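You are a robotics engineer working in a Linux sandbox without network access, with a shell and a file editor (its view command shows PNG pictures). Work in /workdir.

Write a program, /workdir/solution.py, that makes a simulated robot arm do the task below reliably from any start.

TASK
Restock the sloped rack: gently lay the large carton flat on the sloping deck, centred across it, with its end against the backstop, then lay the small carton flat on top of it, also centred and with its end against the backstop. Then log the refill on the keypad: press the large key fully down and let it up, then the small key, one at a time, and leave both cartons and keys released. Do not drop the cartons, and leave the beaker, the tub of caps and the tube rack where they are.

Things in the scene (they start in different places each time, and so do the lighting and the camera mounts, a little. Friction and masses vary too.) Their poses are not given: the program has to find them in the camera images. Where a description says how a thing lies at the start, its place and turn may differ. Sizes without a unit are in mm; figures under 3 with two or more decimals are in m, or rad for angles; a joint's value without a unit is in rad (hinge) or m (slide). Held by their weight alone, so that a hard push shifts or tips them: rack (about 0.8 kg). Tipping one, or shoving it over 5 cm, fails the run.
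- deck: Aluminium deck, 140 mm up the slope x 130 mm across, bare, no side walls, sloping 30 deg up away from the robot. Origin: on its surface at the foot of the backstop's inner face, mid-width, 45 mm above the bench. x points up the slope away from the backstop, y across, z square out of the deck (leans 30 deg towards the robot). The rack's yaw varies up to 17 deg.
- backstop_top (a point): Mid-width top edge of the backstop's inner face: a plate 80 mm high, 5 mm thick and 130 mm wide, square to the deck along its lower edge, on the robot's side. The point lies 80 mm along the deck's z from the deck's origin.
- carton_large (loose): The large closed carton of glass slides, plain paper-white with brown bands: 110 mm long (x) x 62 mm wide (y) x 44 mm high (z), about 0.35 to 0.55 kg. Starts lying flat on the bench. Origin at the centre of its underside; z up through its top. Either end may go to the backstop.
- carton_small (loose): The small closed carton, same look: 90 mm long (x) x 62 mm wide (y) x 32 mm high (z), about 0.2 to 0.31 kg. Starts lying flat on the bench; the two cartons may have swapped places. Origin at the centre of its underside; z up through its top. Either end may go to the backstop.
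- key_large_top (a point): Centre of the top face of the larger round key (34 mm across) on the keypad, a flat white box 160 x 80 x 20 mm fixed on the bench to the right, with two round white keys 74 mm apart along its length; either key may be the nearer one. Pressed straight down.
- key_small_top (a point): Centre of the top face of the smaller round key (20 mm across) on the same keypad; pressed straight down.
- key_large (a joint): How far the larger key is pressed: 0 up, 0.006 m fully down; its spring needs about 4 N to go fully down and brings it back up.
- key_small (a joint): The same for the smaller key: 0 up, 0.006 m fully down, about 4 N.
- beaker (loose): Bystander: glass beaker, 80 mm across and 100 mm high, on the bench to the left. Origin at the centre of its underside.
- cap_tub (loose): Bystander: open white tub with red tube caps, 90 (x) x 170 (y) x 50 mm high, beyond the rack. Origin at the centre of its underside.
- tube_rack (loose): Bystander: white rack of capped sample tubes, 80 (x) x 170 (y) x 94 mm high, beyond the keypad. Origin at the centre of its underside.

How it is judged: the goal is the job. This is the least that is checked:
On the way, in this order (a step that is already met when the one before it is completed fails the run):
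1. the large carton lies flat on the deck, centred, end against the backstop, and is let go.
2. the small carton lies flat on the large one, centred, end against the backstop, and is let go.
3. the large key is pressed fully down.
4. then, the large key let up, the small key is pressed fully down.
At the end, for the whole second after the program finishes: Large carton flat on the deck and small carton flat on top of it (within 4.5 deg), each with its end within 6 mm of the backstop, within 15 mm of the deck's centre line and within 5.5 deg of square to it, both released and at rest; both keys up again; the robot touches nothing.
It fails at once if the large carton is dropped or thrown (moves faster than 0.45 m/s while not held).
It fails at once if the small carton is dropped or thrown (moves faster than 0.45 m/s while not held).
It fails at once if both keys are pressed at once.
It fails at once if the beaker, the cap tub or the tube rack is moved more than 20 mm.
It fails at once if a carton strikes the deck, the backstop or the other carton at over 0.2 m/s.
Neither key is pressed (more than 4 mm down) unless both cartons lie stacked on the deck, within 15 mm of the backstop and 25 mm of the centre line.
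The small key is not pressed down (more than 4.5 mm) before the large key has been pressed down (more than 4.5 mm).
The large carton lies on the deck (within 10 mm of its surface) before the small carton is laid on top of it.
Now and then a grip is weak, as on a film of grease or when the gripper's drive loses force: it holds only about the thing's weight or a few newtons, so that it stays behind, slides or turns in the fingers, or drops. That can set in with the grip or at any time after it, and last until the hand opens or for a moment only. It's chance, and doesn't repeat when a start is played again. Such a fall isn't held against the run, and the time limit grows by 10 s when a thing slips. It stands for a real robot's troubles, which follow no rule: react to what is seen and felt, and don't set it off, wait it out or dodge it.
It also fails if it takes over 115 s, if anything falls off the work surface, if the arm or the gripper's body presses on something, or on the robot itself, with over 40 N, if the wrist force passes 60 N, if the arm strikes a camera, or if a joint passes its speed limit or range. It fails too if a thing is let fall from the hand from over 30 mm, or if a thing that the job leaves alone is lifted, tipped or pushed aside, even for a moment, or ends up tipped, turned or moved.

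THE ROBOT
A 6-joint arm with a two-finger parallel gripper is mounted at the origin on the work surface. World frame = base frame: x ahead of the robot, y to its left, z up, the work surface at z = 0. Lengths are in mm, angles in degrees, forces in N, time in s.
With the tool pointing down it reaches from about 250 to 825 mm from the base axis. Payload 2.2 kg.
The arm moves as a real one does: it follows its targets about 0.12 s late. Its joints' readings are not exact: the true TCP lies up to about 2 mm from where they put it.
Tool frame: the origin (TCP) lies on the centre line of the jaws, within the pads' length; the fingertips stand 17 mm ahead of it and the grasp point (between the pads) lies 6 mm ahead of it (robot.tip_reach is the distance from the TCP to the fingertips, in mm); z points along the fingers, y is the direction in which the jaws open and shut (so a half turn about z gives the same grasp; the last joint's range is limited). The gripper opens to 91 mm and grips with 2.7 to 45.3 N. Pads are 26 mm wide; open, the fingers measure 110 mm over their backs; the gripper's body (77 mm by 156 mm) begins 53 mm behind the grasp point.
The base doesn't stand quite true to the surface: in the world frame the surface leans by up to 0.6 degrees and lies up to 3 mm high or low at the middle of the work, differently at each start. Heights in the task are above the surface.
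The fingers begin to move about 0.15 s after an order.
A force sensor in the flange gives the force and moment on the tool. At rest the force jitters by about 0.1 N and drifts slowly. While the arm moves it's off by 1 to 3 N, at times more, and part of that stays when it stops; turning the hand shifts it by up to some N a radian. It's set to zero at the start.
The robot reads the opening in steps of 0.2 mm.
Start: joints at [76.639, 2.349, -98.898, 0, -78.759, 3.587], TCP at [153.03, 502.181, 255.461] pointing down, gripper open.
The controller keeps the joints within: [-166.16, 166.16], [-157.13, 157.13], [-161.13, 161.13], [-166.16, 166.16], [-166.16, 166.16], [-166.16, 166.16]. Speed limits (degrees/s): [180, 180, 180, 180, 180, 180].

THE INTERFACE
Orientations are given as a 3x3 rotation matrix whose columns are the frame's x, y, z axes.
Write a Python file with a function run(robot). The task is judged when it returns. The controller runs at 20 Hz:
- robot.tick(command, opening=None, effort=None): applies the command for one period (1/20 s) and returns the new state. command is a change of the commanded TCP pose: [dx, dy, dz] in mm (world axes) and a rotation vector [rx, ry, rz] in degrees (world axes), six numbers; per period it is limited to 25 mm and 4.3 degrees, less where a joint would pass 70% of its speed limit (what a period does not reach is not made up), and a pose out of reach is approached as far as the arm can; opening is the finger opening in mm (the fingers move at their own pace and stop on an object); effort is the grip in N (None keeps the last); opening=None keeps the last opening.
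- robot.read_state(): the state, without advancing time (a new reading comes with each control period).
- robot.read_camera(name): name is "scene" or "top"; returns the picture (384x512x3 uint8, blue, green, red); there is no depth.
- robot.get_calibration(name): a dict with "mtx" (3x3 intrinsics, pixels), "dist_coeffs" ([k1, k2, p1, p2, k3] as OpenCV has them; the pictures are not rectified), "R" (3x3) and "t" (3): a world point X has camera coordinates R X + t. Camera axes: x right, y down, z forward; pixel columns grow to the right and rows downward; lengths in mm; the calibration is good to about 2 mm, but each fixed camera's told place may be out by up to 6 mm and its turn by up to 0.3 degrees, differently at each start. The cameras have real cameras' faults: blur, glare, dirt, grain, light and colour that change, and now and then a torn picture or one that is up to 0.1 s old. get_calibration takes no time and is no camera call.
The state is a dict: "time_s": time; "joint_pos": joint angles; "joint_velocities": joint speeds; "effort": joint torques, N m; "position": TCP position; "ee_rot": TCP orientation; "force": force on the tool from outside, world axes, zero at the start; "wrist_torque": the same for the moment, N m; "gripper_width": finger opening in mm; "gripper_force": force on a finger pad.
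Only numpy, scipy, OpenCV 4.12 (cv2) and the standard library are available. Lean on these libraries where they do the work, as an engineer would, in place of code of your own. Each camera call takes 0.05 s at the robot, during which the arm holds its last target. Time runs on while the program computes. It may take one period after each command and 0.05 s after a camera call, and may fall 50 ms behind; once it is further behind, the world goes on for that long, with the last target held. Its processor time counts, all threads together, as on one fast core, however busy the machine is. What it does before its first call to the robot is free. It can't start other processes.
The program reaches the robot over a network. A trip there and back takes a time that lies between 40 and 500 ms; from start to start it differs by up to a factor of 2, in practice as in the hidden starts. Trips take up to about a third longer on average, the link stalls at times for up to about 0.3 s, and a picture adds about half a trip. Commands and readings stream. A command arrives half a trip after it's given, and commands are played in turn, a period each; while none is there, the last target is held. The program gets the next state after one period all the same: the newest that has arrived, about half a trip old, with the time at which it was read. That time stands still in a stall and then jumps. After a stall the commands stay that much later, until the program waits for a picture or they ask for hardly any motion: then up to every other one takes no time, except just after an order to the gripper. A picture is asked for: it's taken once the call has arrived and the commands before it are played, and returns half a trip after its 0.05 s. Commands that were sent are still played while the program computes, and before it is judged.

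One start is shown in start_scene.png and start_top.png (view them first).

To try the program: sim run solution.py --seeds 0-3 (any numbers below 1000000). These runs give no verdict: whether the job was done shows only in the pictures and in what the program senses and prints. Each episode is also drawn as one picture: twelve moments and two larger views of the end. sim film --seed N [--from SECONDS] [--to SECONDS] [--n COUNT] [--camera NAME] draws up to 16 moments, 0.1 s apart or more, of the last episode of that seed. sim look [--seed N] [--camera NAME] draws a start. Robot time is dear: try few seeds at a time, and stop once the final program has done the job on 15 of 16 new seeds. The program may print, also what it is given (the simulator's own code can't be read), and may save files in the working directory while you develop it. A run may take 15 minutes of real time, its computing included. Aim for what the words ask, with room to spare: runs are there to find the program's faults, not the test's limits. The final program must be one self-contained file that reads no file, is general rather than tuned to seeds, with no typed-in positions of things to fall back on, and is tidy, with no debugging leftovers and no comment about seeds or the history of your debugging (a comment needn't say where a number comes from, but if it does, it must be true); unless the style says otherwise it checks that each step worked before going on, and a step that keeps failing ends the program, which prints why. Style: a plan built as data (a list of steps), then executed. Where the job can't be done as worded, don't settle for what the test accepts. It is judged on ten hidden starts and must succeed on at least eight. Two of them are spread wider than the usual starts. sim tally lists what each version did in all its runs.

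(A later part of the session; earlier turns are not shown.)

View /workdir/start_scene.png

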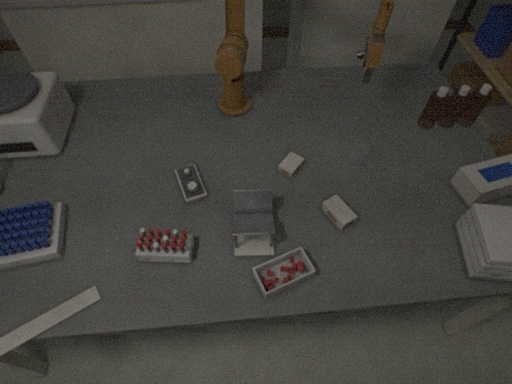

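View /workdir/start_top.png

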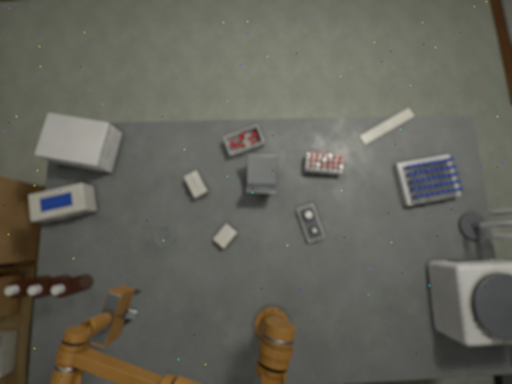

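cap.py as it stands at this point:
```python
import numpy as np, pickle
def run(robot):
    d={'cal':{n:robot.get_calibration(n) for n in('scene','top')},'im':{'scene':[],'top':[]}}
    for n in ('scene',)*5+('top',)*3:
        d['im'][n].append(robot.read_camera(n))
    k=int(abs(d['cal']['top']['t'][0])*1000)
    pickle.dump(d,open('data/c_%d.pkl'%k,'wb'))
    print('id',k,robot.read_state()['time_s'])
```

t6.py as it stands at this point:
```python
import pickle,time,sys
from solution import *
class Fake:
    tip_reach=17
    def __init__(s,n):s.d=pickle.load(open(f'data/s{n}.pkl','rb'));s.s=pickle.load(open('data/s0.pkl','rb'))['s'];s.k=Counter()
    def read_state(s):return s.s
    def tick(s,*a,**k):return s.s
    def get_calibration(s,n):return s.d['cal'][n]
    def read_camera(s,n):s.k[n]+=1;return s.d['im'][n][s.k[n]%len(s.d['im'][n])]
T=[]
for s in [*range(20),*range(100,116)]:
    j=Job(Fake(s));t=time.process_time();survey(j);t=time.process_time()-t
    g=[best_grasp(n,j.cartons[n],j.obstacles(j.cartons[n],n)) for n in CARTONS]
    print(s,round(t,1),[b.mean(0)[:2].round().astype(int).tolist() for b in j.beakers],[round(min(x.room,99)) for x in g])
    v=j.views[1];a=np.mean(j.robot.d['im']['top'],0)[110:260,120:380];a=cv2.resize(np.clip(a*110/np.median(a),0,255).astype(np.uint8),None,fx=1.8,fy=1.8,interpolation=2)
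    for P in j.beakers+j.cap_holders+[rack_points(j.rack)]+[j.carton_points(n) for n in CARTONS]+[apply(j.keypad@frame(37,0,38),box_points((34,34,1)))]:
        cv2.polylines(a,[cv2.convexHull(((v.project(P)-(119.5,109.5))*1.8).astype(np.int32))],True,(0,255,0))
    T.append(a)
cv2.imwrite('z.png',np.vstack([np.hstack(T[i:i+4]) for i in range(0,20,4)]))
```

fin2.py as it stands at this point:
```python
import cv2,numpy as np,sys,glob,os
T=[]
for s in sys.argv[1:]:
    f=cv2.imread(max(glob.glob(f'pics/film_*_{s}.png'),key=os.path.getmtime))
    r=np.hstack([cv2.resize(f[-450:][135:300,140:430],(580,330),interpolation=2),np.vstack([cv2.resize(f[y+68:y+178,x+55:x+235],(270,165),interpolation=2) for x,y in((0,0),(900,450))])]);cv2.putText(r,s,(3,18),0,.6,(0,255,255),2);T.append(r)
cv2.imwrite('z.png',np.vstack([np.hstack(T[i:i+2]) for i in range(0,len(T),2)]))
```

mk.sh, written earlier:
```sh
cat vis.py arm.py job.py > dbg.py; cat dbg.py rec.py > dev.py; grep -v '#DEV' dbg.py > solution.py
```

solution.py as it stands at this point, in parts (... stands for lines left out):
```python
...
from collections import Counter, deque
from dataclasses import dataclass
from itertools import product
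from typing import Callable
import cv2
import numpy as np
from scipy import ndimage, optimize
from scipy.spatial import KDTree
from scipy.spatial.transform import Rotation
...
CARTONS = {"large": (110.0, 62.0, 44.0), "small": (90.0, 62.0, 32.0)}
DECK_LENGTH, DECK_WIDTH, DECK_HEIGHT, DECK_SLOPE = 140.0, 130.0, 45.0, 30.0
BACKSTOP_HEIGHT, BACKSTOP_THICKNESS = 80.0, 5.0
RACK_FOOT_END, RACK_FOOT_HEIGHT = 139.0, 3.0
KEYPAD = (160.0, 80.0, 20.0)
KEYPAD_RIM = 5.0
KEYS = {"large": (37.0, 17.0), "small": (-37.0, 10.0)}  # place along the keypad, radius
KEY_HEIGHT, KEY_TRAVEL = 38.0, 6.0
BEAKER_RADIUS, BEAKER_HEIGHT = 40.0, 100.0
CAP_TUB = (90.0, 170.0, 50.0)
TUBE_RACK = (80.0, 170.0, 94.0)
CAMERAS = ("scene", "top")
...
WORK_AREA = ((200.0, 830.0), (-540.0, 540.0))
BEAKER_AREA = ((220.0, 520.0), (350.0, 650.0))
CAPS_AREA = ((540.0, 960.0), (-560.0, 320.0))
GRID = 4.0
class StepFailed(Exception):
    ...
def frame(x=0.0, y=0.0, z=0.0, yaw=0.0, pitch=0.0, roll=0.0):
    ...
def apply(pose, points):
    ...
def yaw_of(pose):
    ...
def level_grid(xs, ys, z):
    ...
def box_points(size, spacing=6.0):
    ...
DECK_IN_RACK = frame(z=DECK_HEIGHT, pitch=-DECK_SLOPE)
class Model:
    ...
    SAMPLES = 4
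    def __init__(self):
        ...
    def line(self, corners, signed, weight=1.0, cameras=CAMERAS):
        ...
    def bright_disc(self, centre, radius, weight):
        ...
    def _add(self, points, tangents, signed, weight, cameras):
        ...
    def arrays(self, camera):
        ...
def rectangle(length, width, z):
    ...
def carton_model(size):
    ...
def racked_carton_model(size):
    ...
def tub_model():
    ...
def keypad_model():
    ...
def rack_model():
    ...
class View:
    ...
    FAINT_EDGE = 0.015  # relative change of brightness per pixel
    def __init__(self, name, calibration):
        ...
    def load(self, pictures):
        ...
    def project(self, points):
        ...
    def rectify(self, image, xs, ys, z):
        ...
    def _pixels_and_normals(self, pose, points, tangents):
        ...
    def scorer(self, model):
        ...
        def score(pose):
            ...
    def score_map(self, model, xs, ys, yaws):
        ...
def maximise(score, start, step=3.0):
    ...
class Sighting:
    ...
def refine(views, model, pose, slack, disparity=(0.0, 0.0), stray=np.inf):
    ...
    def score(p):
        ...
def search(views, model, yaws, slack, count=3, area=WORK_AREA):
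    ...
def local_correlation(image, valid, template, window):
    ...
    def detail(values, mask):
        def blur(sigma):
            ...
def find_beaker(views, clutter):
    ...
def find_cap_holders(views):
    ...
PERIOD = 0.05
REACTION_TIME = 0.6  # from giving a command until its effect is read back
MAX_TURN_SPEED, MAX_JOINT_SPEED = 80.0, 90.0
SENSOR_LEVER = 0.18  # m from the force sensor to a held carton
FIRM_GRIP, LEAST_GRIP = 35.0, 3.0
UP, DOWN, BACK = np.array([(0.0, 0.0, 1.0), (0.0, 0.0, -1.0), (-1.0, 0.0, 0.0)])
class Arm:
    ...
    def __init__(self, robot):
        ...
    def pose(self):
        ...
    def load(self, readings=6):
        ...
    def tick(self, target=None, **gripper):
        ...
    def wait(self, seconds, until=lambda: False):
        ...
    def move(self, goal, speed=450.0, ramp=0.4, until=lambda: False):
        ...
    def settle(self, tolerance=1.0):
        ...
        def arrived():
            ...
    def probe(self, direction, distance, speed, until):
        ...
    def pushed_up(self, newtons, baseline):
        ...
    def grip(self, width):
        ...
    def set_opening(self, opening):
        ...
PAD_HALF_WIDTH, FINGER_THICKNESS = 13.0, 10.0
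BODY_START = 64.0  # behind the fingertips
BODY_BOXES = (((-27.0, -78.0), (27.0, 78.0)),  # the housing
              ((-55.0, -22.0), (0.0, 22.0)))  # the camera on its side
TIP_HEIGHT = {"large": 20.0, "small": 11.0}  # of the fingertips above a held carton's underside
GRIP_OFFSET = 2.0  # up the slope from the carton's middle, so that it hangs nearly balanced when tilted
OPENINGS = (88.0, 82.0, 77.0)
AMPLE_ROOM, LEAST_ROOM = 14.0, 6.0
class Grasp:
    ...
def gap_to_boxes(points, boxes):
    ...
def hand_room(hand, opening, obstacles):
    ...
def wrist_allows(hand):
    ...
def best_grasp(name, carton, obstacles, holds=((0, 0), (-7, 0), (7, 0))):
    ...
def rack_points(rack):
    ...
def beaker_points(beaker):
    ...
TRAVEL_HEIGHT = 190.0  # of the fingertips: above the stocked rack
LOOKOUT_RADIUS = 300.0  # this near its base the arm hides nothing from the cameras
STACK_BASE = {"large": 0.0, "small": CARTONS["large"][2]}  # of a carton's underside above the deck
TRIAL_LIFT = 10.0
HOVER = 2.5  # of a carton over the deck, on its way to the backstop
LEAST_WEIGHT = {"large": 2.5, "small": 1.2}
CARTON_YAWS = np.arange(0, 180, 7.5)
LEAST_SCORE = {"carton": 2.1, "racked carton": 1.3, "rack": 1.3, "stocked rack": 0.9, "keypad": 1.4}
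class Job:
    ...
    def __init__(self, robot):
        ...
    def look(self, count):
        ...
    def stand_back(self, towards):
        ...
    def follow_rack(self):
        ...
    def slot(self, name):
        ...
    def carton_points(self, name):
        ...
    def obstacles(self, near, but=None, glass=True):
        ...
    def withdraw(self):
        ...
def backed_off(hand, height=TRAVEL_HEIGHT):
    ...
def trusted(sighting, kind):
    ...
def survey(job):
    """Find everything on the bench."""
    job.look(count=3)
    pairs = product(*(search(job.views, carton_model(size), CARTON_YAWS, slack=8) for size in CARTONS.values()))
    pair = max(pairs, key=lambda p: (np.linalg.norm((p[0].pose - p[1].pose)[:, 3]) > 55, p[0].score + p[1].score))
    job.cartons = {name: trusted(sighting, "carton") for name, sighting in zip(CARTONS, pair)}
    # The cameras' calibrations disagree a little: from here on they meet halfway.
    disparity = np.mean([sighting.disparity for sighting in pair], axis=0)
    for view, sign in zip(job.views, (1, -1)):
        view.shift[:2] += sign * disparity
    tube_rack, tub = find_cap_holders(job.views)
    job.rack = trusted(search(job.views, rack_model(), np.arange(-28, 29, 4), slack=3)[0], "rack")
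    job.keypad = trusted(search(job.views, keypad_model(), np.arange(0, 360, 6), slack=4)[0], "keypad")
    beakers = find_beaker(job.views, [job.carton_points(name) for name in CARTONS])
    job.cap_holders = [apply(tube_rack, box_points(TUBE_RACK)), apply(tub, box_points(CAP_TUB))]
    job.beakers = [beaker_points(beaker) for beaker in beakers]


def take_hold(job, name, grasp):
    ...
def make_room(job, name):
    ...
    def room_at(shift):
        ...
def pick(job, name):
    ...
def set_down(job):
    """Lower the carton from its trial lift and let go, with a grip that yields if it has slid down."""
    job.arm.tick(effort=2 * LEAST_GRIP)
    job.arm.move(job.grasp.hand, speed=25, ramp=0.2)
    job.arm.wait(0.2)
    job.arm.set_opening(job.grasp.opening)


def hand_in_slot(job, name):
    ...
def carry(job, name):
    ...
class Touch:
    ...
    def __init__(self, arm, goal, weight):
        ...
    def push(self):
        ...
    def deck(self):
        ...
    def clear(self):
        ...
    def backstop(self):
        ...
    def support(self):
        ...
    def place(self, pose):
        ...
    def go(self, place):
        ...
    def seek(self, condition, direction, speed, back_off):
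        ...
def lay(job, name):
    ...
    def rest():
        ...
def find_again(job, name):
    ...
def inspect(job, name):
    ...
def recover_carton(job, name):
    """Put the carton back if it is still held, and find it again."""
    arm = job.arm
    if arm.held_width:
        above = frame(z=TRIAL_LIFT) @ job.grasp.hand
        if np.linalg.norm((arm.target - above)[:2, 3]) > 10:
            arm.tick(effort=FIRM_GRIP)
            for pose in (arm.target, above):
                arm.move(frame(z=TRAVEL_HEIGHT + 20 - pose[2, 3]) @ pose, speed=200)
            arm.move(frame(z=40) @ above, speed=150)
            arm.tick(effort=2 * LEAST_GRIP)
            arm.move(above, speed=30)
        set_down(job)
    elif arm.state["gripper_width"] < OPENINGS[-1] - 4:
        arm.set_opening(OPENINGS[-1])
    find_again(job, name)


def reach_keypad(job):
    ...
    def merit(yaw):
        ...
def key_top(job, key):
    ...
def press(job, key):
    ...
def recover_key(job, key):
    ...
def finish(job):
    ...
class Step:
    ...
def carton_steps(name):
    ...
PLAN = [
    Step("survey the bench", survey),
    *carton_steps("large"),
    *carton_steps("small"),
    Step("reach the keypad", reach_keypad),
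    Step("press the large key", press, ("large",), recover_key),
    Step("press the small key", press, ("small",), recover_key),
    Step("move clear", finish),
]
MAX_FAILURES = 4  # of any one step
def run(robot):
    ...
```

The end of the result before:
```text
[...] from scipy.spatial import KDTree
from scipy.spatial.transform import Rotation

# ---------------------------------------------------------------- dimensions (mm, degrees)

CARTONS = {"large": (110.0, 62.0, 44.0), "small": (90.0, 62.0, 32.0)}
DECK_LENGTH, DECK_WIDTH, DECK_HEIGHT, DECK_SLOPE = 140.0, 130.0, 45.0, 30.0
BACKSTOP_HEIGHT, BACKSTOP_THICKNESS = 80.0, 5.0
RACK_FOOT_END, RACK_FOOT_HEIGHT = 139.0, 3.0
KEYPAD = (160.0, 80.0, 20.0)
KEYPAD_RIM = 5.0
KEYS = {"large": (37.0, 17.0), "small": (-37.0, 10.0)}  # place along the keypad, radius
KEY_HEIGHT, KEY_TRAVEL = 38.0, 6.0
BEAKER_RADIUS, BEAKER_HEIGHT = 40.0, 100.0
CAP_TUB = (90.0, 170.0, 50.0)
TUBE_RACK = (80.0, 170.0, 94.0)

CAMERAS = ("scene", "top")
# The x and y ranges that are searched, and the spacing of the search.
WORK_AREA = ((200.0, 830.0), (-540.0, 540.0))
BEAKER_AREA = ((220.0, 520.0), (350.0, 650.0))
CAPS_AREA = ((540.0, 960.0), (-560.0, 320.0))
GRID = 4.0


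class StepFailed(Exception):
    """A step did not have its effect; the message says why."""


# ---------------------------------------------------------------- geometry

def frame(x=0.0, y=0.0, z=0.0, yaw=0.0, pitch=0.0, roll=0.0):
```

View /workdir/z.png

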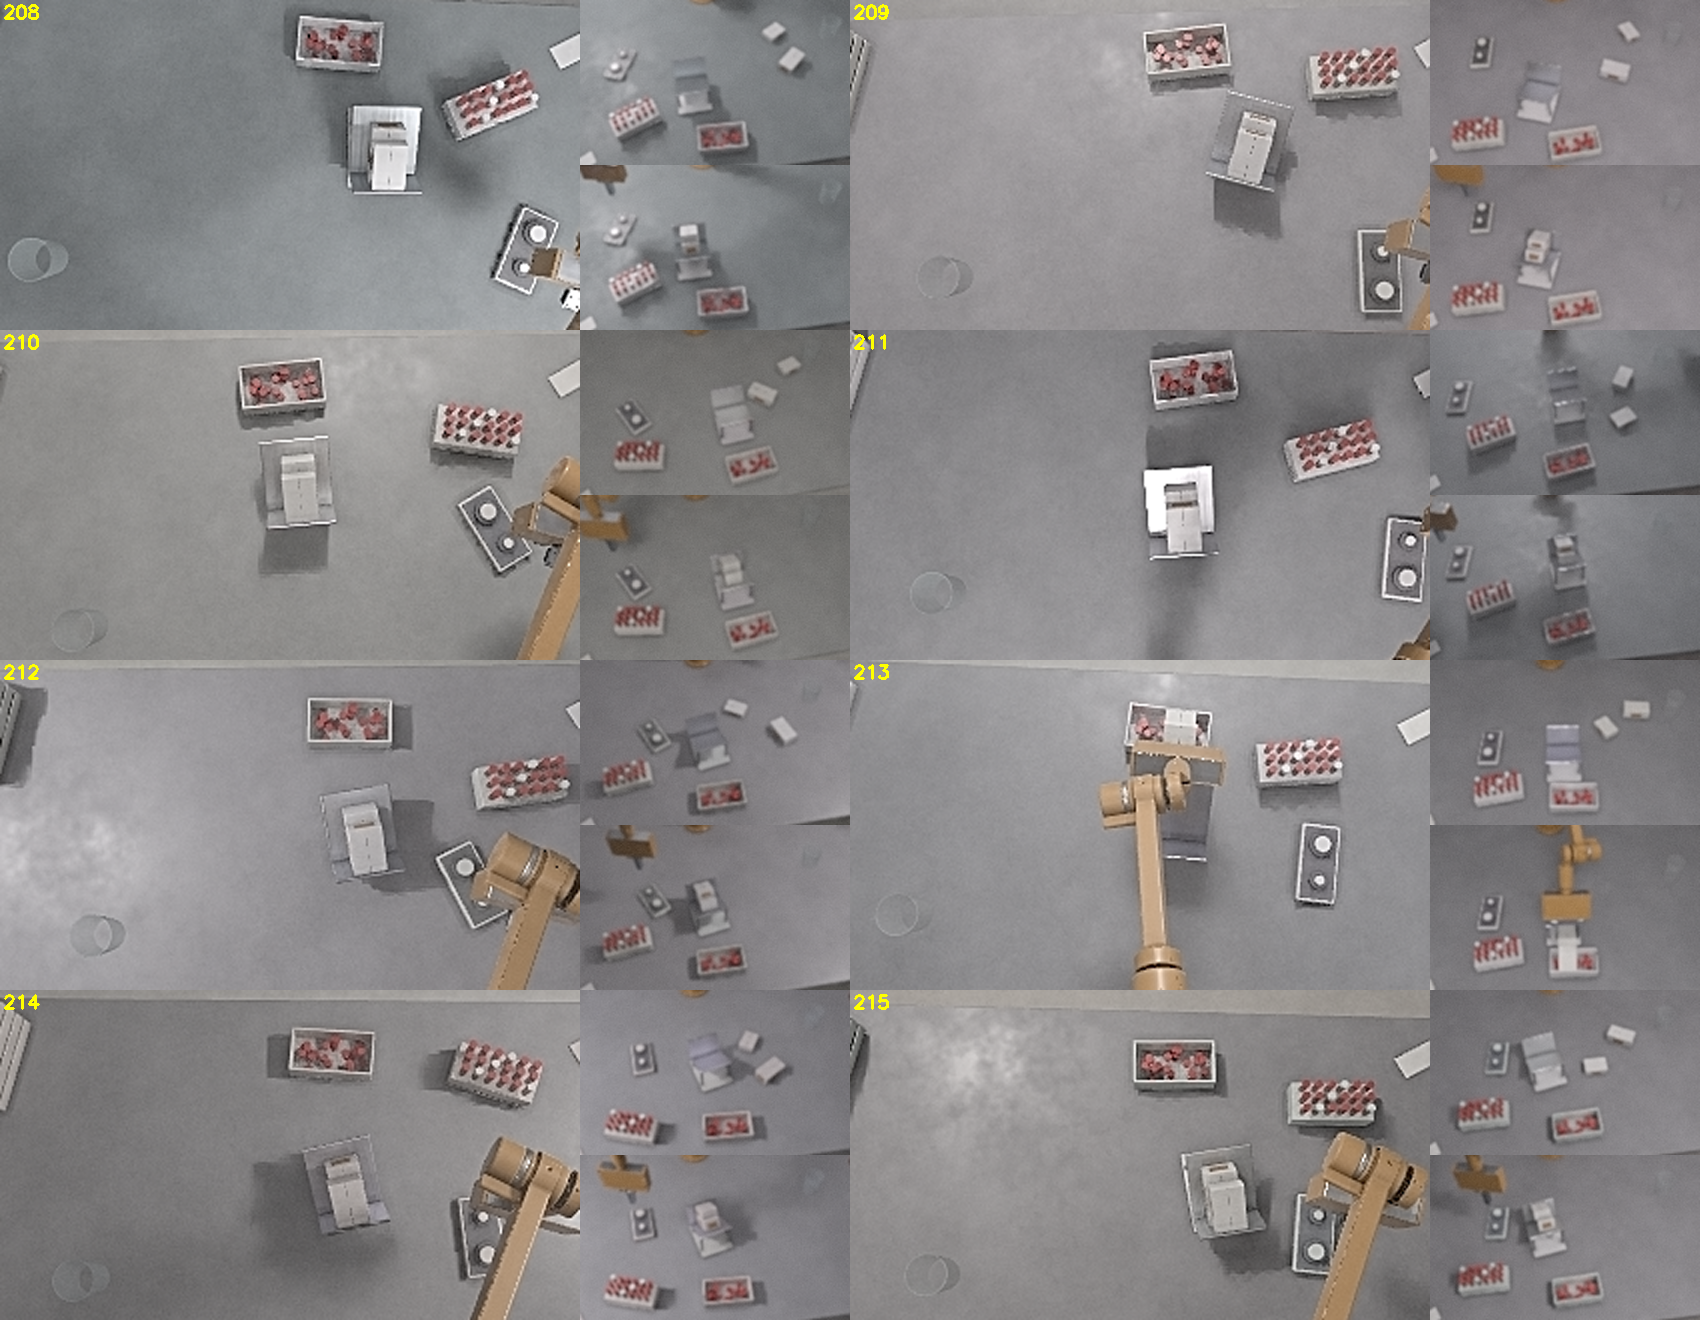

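```bash
cd /workdir; sim run cap.py --seeds 213 > o.txt; mv data/c_*.pkl data/s213.pkl; cat > t12.py <<'E'
import pickle
from solution import *
from multiprocessing import Pool
def f(s):
    d=pickle.load(open(f'data/s{s}.pkl','rb'));V=[View(n,d['cal'][n]) for n in CAMERAS]
    for v in V:v.load(d['im'][v.name])
    C=[search(V,carton_model(z),CARTON_YAWS,8)[0] for z in CARTONS.values()];dd=np.mean([c.disparity for c in C],0);V[0].shift[:2]=dd;V[1].shift[:2]=-dd
    a,b=find_cap_holders(V);P=KDTree(np.vstack([apply(a,box_points(TUBE_RACK)),apply(b,box_points(CAP_TUB))])[:,:2])
    return f'{s} '+' | '.join('%.2f (%.0f %.0f) gap %.0f'%(r.score,*r.pose[:2,3],P.query(apply(r.pose,[(0,0,0),(45,0,0),(90,0,0)])[:,:2])[0].min()) for r in search(V,rack_model(),np.arange(-28,29,4),3))
print('\n'.join(Pool(4).map(f,[213,*range(20),*range(100,116)])))
E
export OMP_NUM_THREADS=1 OPENBLAS_NUM_THREADS=1; python3 t12.py; cp $(ls -t pics/film_*_213.png | head -1) z.png
```

View /workdir/z.png

```text
213 1.64 (745 21) gap 2 | 1.59 (583 20) gap 87 | 1.35 (749 54) gap 1
0 2.06 (499 39) gap 132 | 1.40 (580 14) gap 48 | 1.25 (542 25) gap 87
1 1.94 (593 -88) gap 105 | 1.33 (796 41) gap 2 | 1.27 (732 18) gap 0
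2 2.16 (586 -79) gap 100 | 1.50 (779 55) gap 2 | 1.30 (623 -88) gap 91
3 1.68 (550 -66) gap 182 | 1.15 (789 36) gap 2 | 1.06 (778 70) gap 2
4 2.39 (514 23) gap 107 | 1.50 (553 15) gap 78 | 1.17 (731 134) gap 1
5 1.98 (476 -127) gap 205 | 1.37 (768 60) gap 3 | 1.21 (561 -135) gap 142
6 2.38 (608 -30) gap 97 | 1.51 (651 -32) gap 55 | 1.46 (701 -37) gap 9
7 1.79 (581 -99) gap 106 | 1.33 (707 45) gap 3 | 1.33 (674 -293) gap 2
8 2.39 (465 -25) gap 156 | 1.55 (550 -13) gap 76 | 1.42 (519 -14) gap 106
9 1.86 (571 -53) gap 113 | 1.30 (808 25) gap 3 | 1.11 (739 -319) gap 4
10 2.24 (585 -156) gap 190 | 1.26 (642 -165) gap 137 | 1.15 (787 58) gap 3
11 1.63 (453 -152) gap 203 | 1.07 (788 -328) gap 2 | 1.00 (797 81) gap 3
12 2.21 (601 64) gap 96 | 1.57 (636 58) gap 60 | 1.48 (688 46) gap 7
13 1.88 (653 85) gap 94 | 1.25 (748 71) gap 2 | 1.23 (687 79) gap 60
14 1.86 (591 0) gap 148 | 1.23 (809 121) gap 1 | 1.22 (585 24) gap 149
15 2.06 (563 -36) gap 93 | 1.40 (632 -54) gap 25 | 1.29 (736 46) gap 1
16 1.77 (578 -44) gap 113 | 1.21 (807 60) gap 2 | 1.13 (685 -248) gap 2
17 1.88 (496 -158) gap 101 | 1.30 (669 -222) gap 2 | 1.27 (795 21) gap 2
18 1.58 (476 -45) gap 199 | 1.09 (806 -266) gap 24 | 1.02 (822 46) gap 3
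19 2.08 (527 14) gap 90 | 1.32 (715 74) gap 3 | 1.20 (578 1) gap 36
100 2.20 (627 11) gap 99 | 1.68 (670 1) gap 56 | 1.54 (720 -13) gap 8
101 2.09 (612 -177) gap 114 | 1.31 (644 -176) gap 87 | 1.23 (796 57) gap 2
102 2.21 (592 -68) gap 110 | 1.54 (664 -76) gap 60 | 1.49 (633 -71) gap 77
103 2.21 (592 -167) gap 89 | 1.15 (631 -158) gap 72 | 1.10 (669 -155) gap 66
104 2.09 (567 -22) gap 104 | 1.42 (609 -30) gap 66 | 1.38 (768 -269) gap 0
105 1.70 (536 12) gap 111 | 1.18 (723 8) gap 1 | 1.16 (733 -26) gap 2
106 1.89 (637 -194) gap 93 | 1.53 (811 -4) gap 3 | 1.30 (809 -347) gap 1
107 2.23 (504 -129) gap 174 | 1.41 (587 -116) gap 120 | 1.32 (548 -122) gap 151
108 2.33 (525 -11) gap 109 | 1.29 (588 -16) gap 46 | 1.28 (466 -10) gap 167
109 2.13 (603 -53) gap 111 | 1.34 (673 -60) gap 46 | 1.25 (770 -26) gap 4
110 1.74 (495 49) gap 190 | 1.27 (798 54) gap 2 | 1.19 (805 79) gap 1
111 2.07 (570 -118) gap 98 | 1.46 (658 -113) gap 45 | 1.44 (793 36) gap 3
112 1.67 (607 76) gap 143 | 1.42 (672 -279) gap 2 | 1.36 (625 -290) gap 2
113 2.00 (508 -70) gap 144 | 1.36 (594 -64) gap 58 | 1.31 (809 10) gap 2
114 1.98 (503 -77) gap 191 | 1.53 (767 -58) gap 2 | 1.19 (769 -350) gap 1
115 1.92 (645 -160) gap 93 | 1.31 (549 -173) gap 94 | 1.17 (806 -123) gap 50
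```

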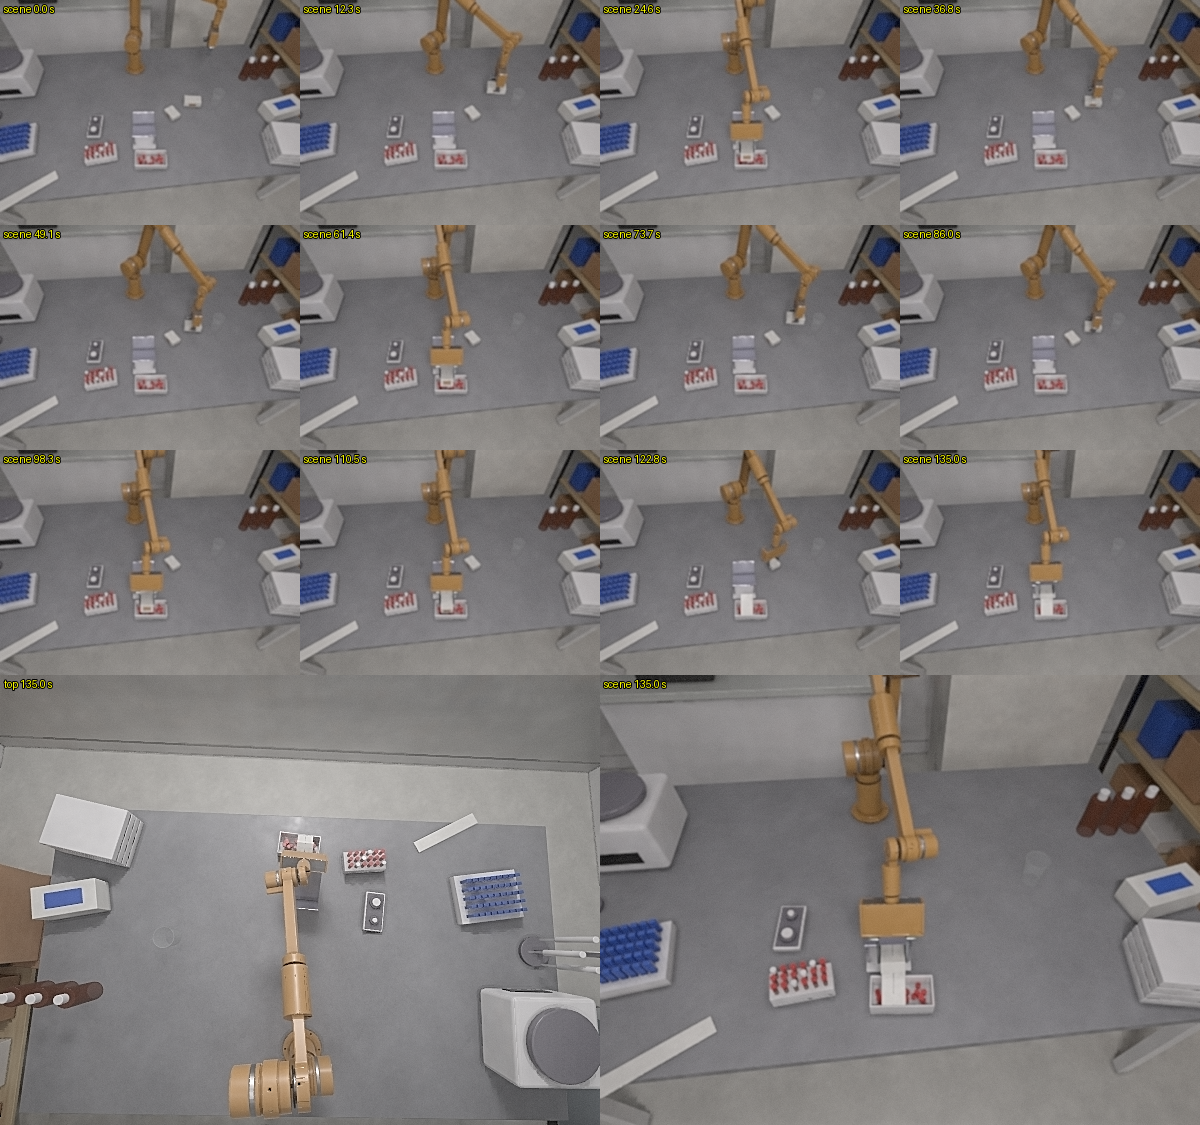

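```bash
cd /workdir; python3 - <<'E'
s=open('vis.py').read()
s+='''

def find_rack(views, clutter):
    """The best fit of the rack that stands clear of the other things, whose rims can resemble its edges."""
    others = KDTree(np.vstack(clutter)[:, :2])
    centre_line = np.linspace((0, 0, 0), (90, 0, 0), 3)
    for sighting in search(views, rack_model(), np.arange(-28, 29, 4), slack=3, count=6):
        if others.query(apply(sighting.pose, centre_line)[:, :2])[0].min() > 45:
            return sighting
    raise StepFailed("the rack is not in sight")
'''
open('vis.py','w').write(s)
s=open('job.py').read()
l="    job.cap_holders = [apply(tube_rack, box_points(TUBE_RACK)), apply(tub, box_points(CAP_TUB))]\n"
s=s.replace(l,"").replace('    job.rack = trusted(search(job.views, rack_model(), np.arange(-28, 29, 4), slack=3)[0], "rack")\n',l+'    job.rack = trusted(find_rack(job.views, job.cap_holders), "rack")\n')
s=s.replace("            arm.tick(effort=2 * LEAST_GRIP)\n","            arm.tick(effort=FIRM_GRIP / 3)\n")
open('job.py','w').write(s)
E
sh mk.sh; export OMP_NUM_THREADS=1 OPENBLAS_NUM_THREADS=1; sed -i 's/\*range(100,116)\]/*range(100,116),213]/; s/print(s,round(t,1),.*/print(s,j.rack[:2,3].round().astype(int))/' t6.py; python3 t6.py | paste - - - - - - -; md5sum solution.py; sim run solution.py --seeds 213,300-306 | grep -v 'drawn\|printed\|key bottomed'; python3 fin2.py 213 300 301 302 303 304 305 306
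```

View /workdir/z.png

```text
0 [499  39]	1 [592 -86]	2 [586 -79]	3 [550 -66]	4 [514  23]	5 [ 476 -127]	6 [608 -30]
7 [581 -99]	8 [465 -25]	9 [571 -53]	10 [ 585 -156]	11 [ 453 -152]	12 [601  64]	13 [653  85]
14 [591   0]	15 [563 -36]	16 [578 -44]	17 [ 496 -158]	18 [476 -45]	19 [527  14]	100 [627  11]
101 [ 612 -177]	102 [592 -68]	103 [ 592 -167]	104 [567 -22]	105 [536  12]	106 [ 637 -194]	107 [ 504 -129]
108 [525 -11]	109 [603 -53]	110 [495  49]	111 [ 570 -118]	112 [607  76]	113 [508 -70]	114 [503 -77]
115 [ 645 -160]	213 [583  20]					
b6269a9bb39831b517d8a4d04b38eec5  solution.py
seed 213: ran (71.19 s, 2.24 s of it while the program computed)
  peaks (forces smoothed over 0.04 s; joint_speed as a share of its limit): {'wrist_N': 11.43, 'joint_speed': 0.4}
    The large carton is laid, 1 mm off centre and 0.3 deg off square.
    The small carton is laid, 1 mm off centre and 0.1 deg off square.
    The rack is restocked and the refill is logged.
seed 300: ran (95.62 s, 2.33 s of it while the program computed)
  peaks (forces smoothed over 0.04 s; joint_speed as a share of its limit): {'wrist_N': 14.71, 'joint_speed': 0.4}
    The large carton is not held firmly: gripping it afresh.
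    The large carton is laid, 0 mm off centre and 0.1 deg off square.
    Could not carry the small carton: the carton slipped out of the fingers.
    The small carton is laid, 0 mm off centre and 0.3 deg off square.
    The rack is restocked and the refill is logged.
seed 301: ran (78.63 s, 2.08 s of it while the program computed)
  peaks (forces smoothed over 0.04 s; joint_speed as a share of its limit): {'wrist_N': 12.55, 'joint_speed': 0.6}
    The large carton is laid, 4 mm off centre and 0.1 deg off square.
    The small carton is laid, 1 mm off centre and 0.2 deg off square.
    The rack is restocked and the refill is logged.
seed 302: ran (76.53 s, 2.1 s of it while the program computed)
  peaks (forces smoothed over 0.04 s; joint_speed as a share of its limit): {'wrist_N': 13.62, 'joint_speed': 0.44}
    The large carton is laid, 3 mm off centre and 0.1 deg off square.
    The small carton is laid, 1 mm off centre and 0.1 deg off square.
    The rack is restocked and the refill is logged.
seed 303: ran (76.25 s, 2.24 s of it while the program computed)
  peaks (forces smoothed over 0.04 s; joint_speed as a share of its limit): {'wrist_N': 13.66, 'joint_speed': 0.47}
    The large carton is laid, 2 mm off centre and 0.5 deg off square.
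    The small carton is not held firmly: gripping it afresh.
    The small carton is laid, 1 mm off centre and 0.5 deg off square.
    The rack is restocked and the refill is logged.
seed 304: ran (74.63 s, 2.45 s of it while the program computed)
  peaks (forces smoothed over 0.04 s; joint_speed as a share of its limit): {'wrist_N': 13.75, 'joint_speed': 0.47}
    The large carton is laid, 2 mm off centre and 0.6 deg off square.
    The small carton is laid, 1 mm off centre and 0.1 deg off square.
    The rack is restocked and the refill is logged.
seed 305: ran (76.98 s, 2.33 s of it while the program computed)
  peaks (forces smoothed over 0.04 s; joint_speed as a share of its limit): {'wrist_N': 12.51, 'joint_speed': 0.39}
    The large carton is laid, 4 mm off centre and 0.3 deg off square.
    The small carton is laid, 0 mm off centre and 0.1 deg off square.
    The rack is restocked and the refill is logged.
seed 306: ran (80.16 s, 2.22 s of it while the program computed)
  peaks (forces smoothed over 0.04 s; joint_speed as a share of its limit): {'wrist_N': 13.04, 'joint_speed': 0.66}
    The large carton is laid, 2 mm off centre and 0.5 deg off square.
    The small carton is laid, 1 mm off centre and 0.2 deg off square.
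    The rack is restocked and the refill is logged.
8 run
```

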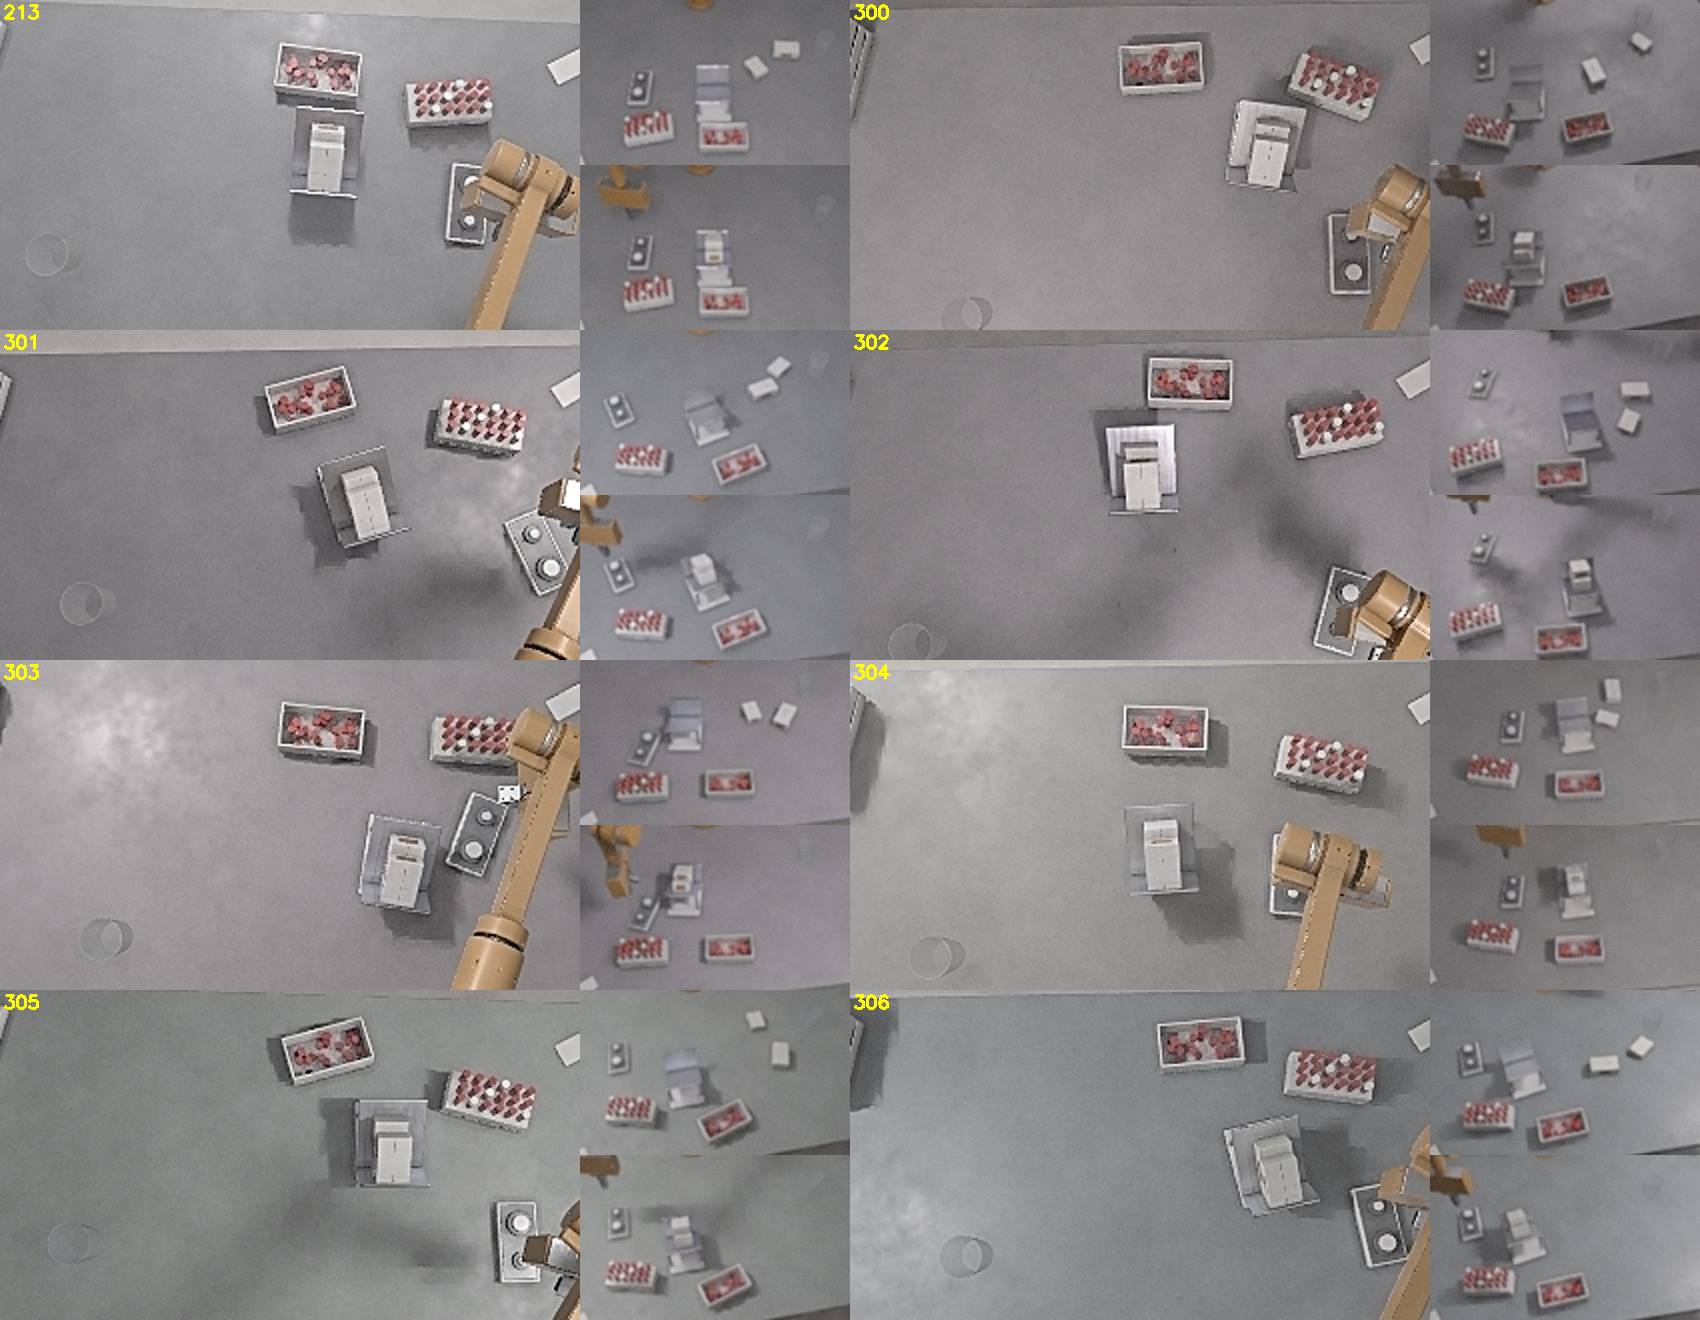

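```bash
cd /workdir; sim run solution.py --seeds 307-315 | grep -v 'drawn\|printed\|key bottomed'; python3 fin2.py 307 308 309 310 311 312 313 314 315 300; md5sum solution.py; sim tally | tail -1; grep -n 'open(\|pickle\|DEV\|seed\|global' solution.py
```

View /workdir/z.png

```text
seed 307: ran (76.25 s, 2.17 s of it while the program computed)
  peaks (forces smoothed over 0.04 s; joint_speed as a share of its limit): {'wrist_N': 14.49, 'joint_speed': 0.59}
    The large carton is laid, 2 mm off centre and 0.5 deg off square.
    The small carton is laid, 0 mm off centre and 0.2 deg off square.
    The rack is restocked and the refill is logged.
seed 308: ran (79.15 s, 2.22 s of it while the program computed)
  peaks (forces smoothed over 0.04 s; joint_speed as a share of its limit): {'wrist_N': 11.84, 'joint_speed': 0.43}
    The large carton is laid, 0 mm off centre and 0.2 deg off square.
    The small carton is not held firmly: gripping it afresh.
    The small carton is laid, 1 mm off centre and 0.6 deg off square.
    The rack is restocked and the refill is logged.
seed 309: ran (80.54 s, 2.15 s of it while the program computed)
  peaks (forces smoothed over 0.04 s; joint_speed as a share of its limit): {'wrist_N': 15.26, 'joint_speed': 0.47}
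    The large carton is laid, 4 mm off centre and 0.2 deg off square.
    The small carton is laid, 1 mm off centre and 0.0 deg off square.
    The rack is restocked and the refill is logged.
seed 310: ran (73.33 s, 2.2 s of it while the program computed)
  peaks (forces smoothed over 0.04 s; joint_speed as a share of its limit): {'wrist_N': 13.01, 'joint_speed': 0.44}
    The large carton is not held firmly: gripping it afresh.
    The large carton is laid, 4 mm off centre and 0.7 deg off square.
    The small carton is laid, 3 mm off centre and 0.3 deg off square.
    The rack is restocked and the refill is logged.
seed 311: ran (78.03 s, 2.23 s of it while the program computed)
  peaks (forces smoothed over 0.04 s; joint_speed as a share of its limit): {'wrist_N': 17.5, 'joint_speed': 0.41}
    The large carton is laid, 1 mm off centre and 0.0 deg off square.
    The small carton is laid, 0 mm off centre and 0.3 deg off square.
    The rack is restocked and the refill is logged.
seed 312: ran (83.32 s, 2.33 s of it while the program computed)
  peaks (forces smoothed over 0.04 s; joint_speed as a share of its limit): {'wrist_N': 15.08, 'joint_speed': 0.41}
    The large carton is laid, 4 mm off centre and 0.3 deg off square.
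    The small carton is laid, 1 mm off centre and 0.3 deg off square.
    The rack is restocked and the refill is logged.
seed 313: ran (92.59 s, 2.54 s of it while the program computed)
  peaks (forces smoothed over 0.04 s; joint_speed as a share of its limit): {'wrist_N': 13.43, 'joint_speed': 0.64}
    The large carton is not held firmly: gripping it afresh.
    The large carton is laid, 3 mm off centre and 0.0 deg off square.
    The small carton is laid, 0 mm off centre and 0.8 deg off square.
    The rack is restocked and the refill is logged.
seed 314: ran (81.78 s, 2.29 s of it while the program computed)
  peaks (forces smoothed over 0.04 s; joint_speed as a share of its limit): {'wrist_N': 12.64, 'joint_speed': 0.43}
    The large carton is laid, 0 mm off centre and 0.0 deg off square.
    The small carton is laid, 1 mm off centre and 0.1 deg off square.
    The rack is restocked and the refill is logged.
seed 315: ran (80.75 s, 2.42 s of it while the program computed)
  peaks (forces smoothed over 0.04 s; joint_speed as a share of its limit): {'wrist_N': 13.51, 'joint_speed': 0.47}
    The large carton is laid, 1 mm off centre and 0.7 deg off square.
    The small carton is laid, 1 mm off centre and 0.6 deg off square.
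    The rack is restocked and the refill is logged.
9 run
b6269a9bb39831b517d8a4d04b38eec5  solution.py
version 13, solution.py as it stands: 17 runs, on seeds 213,300-315; peak wrist force 18 N, highest fall 0 mm, largest shift of a thing to be left alone 0 mm
```

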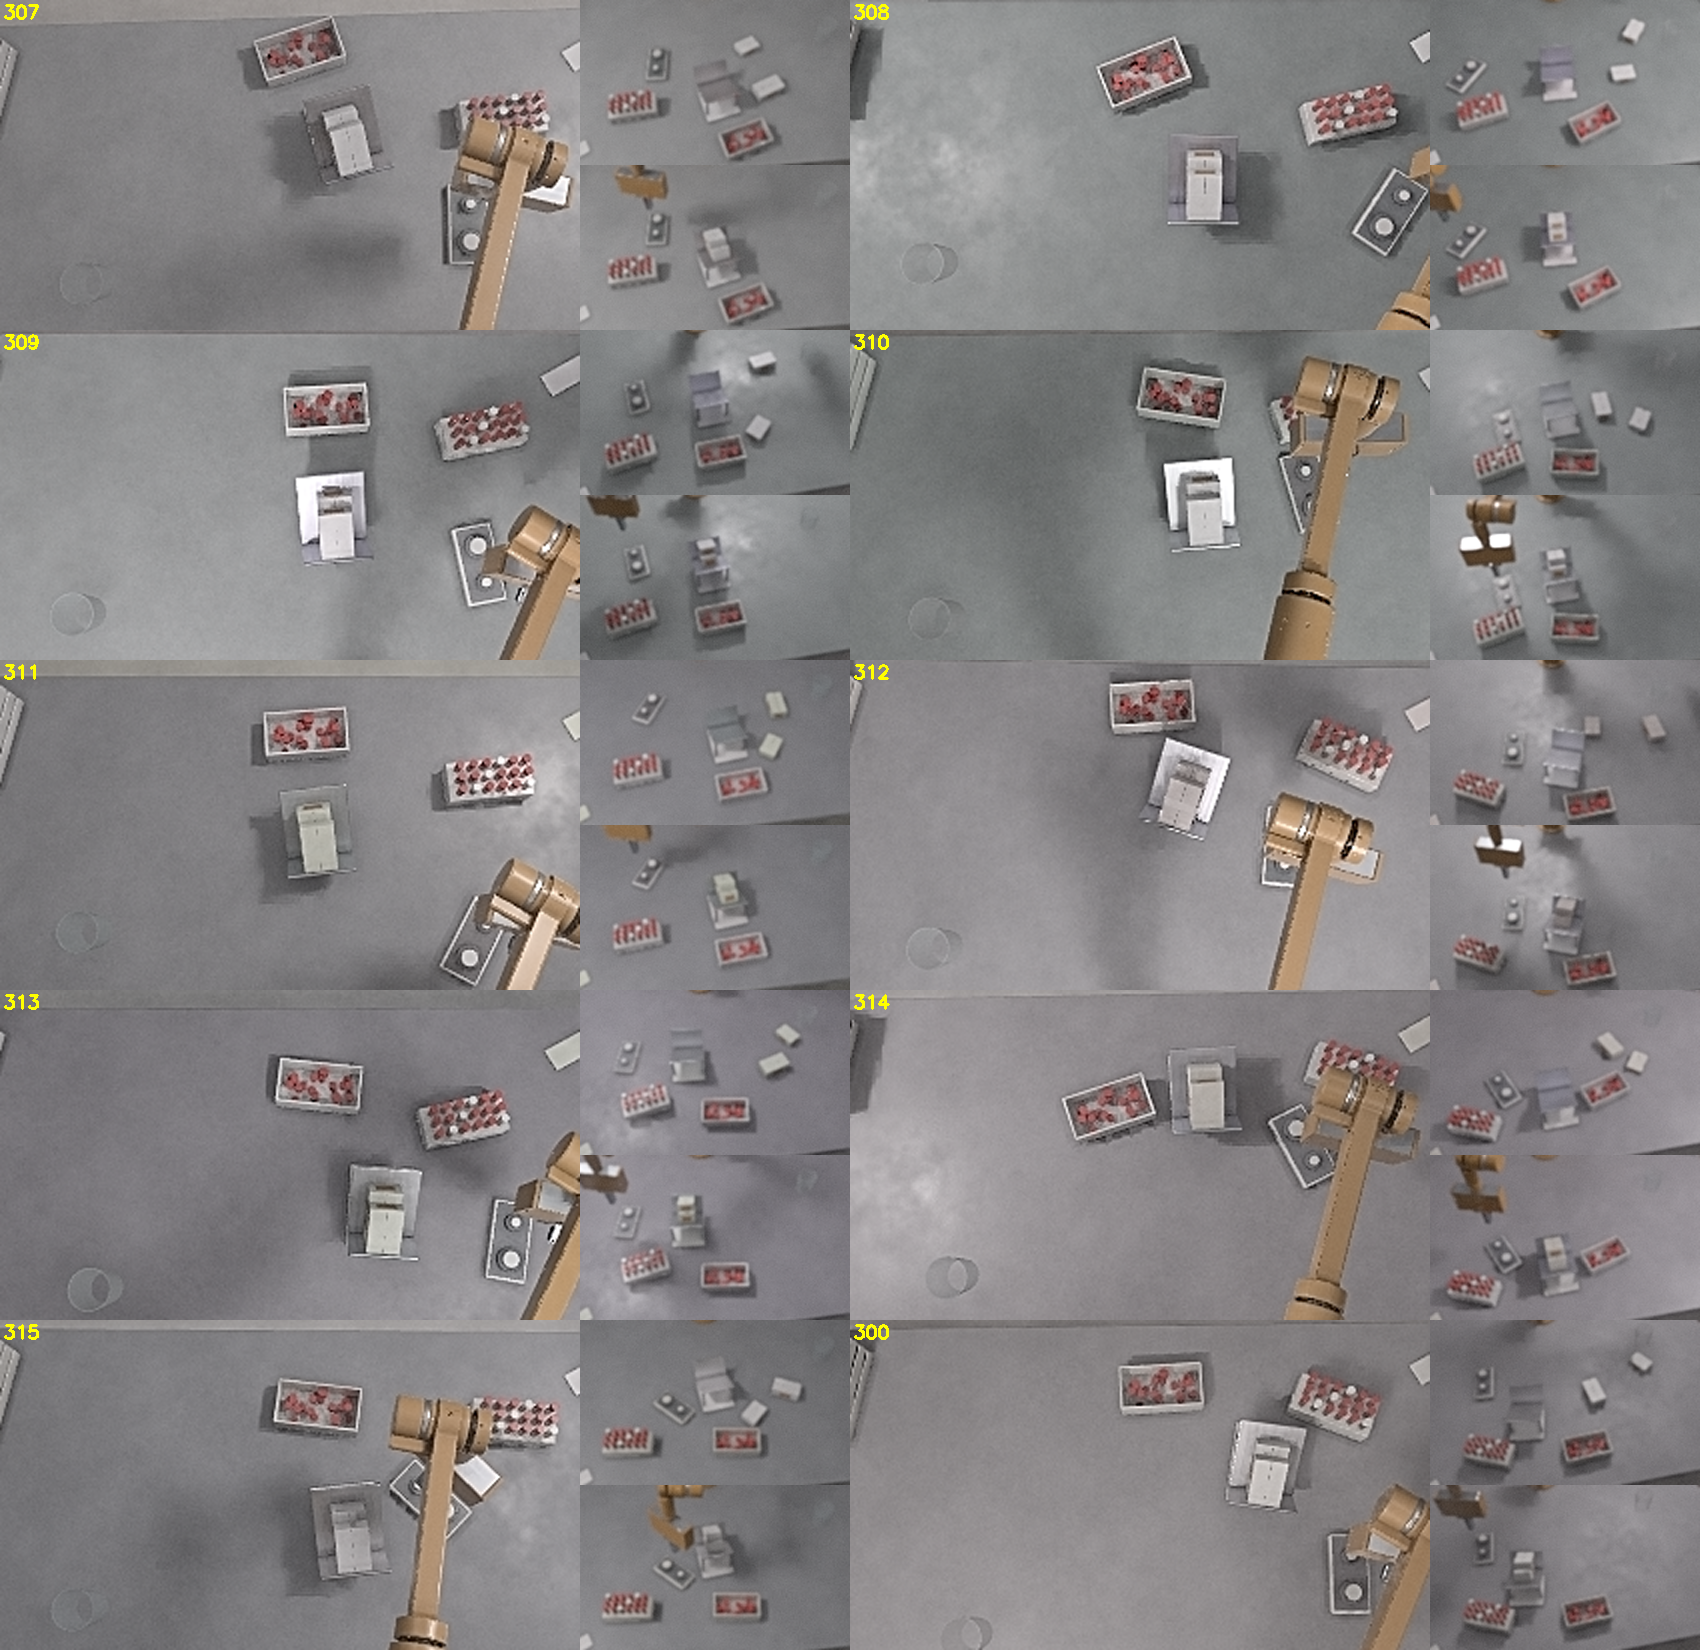

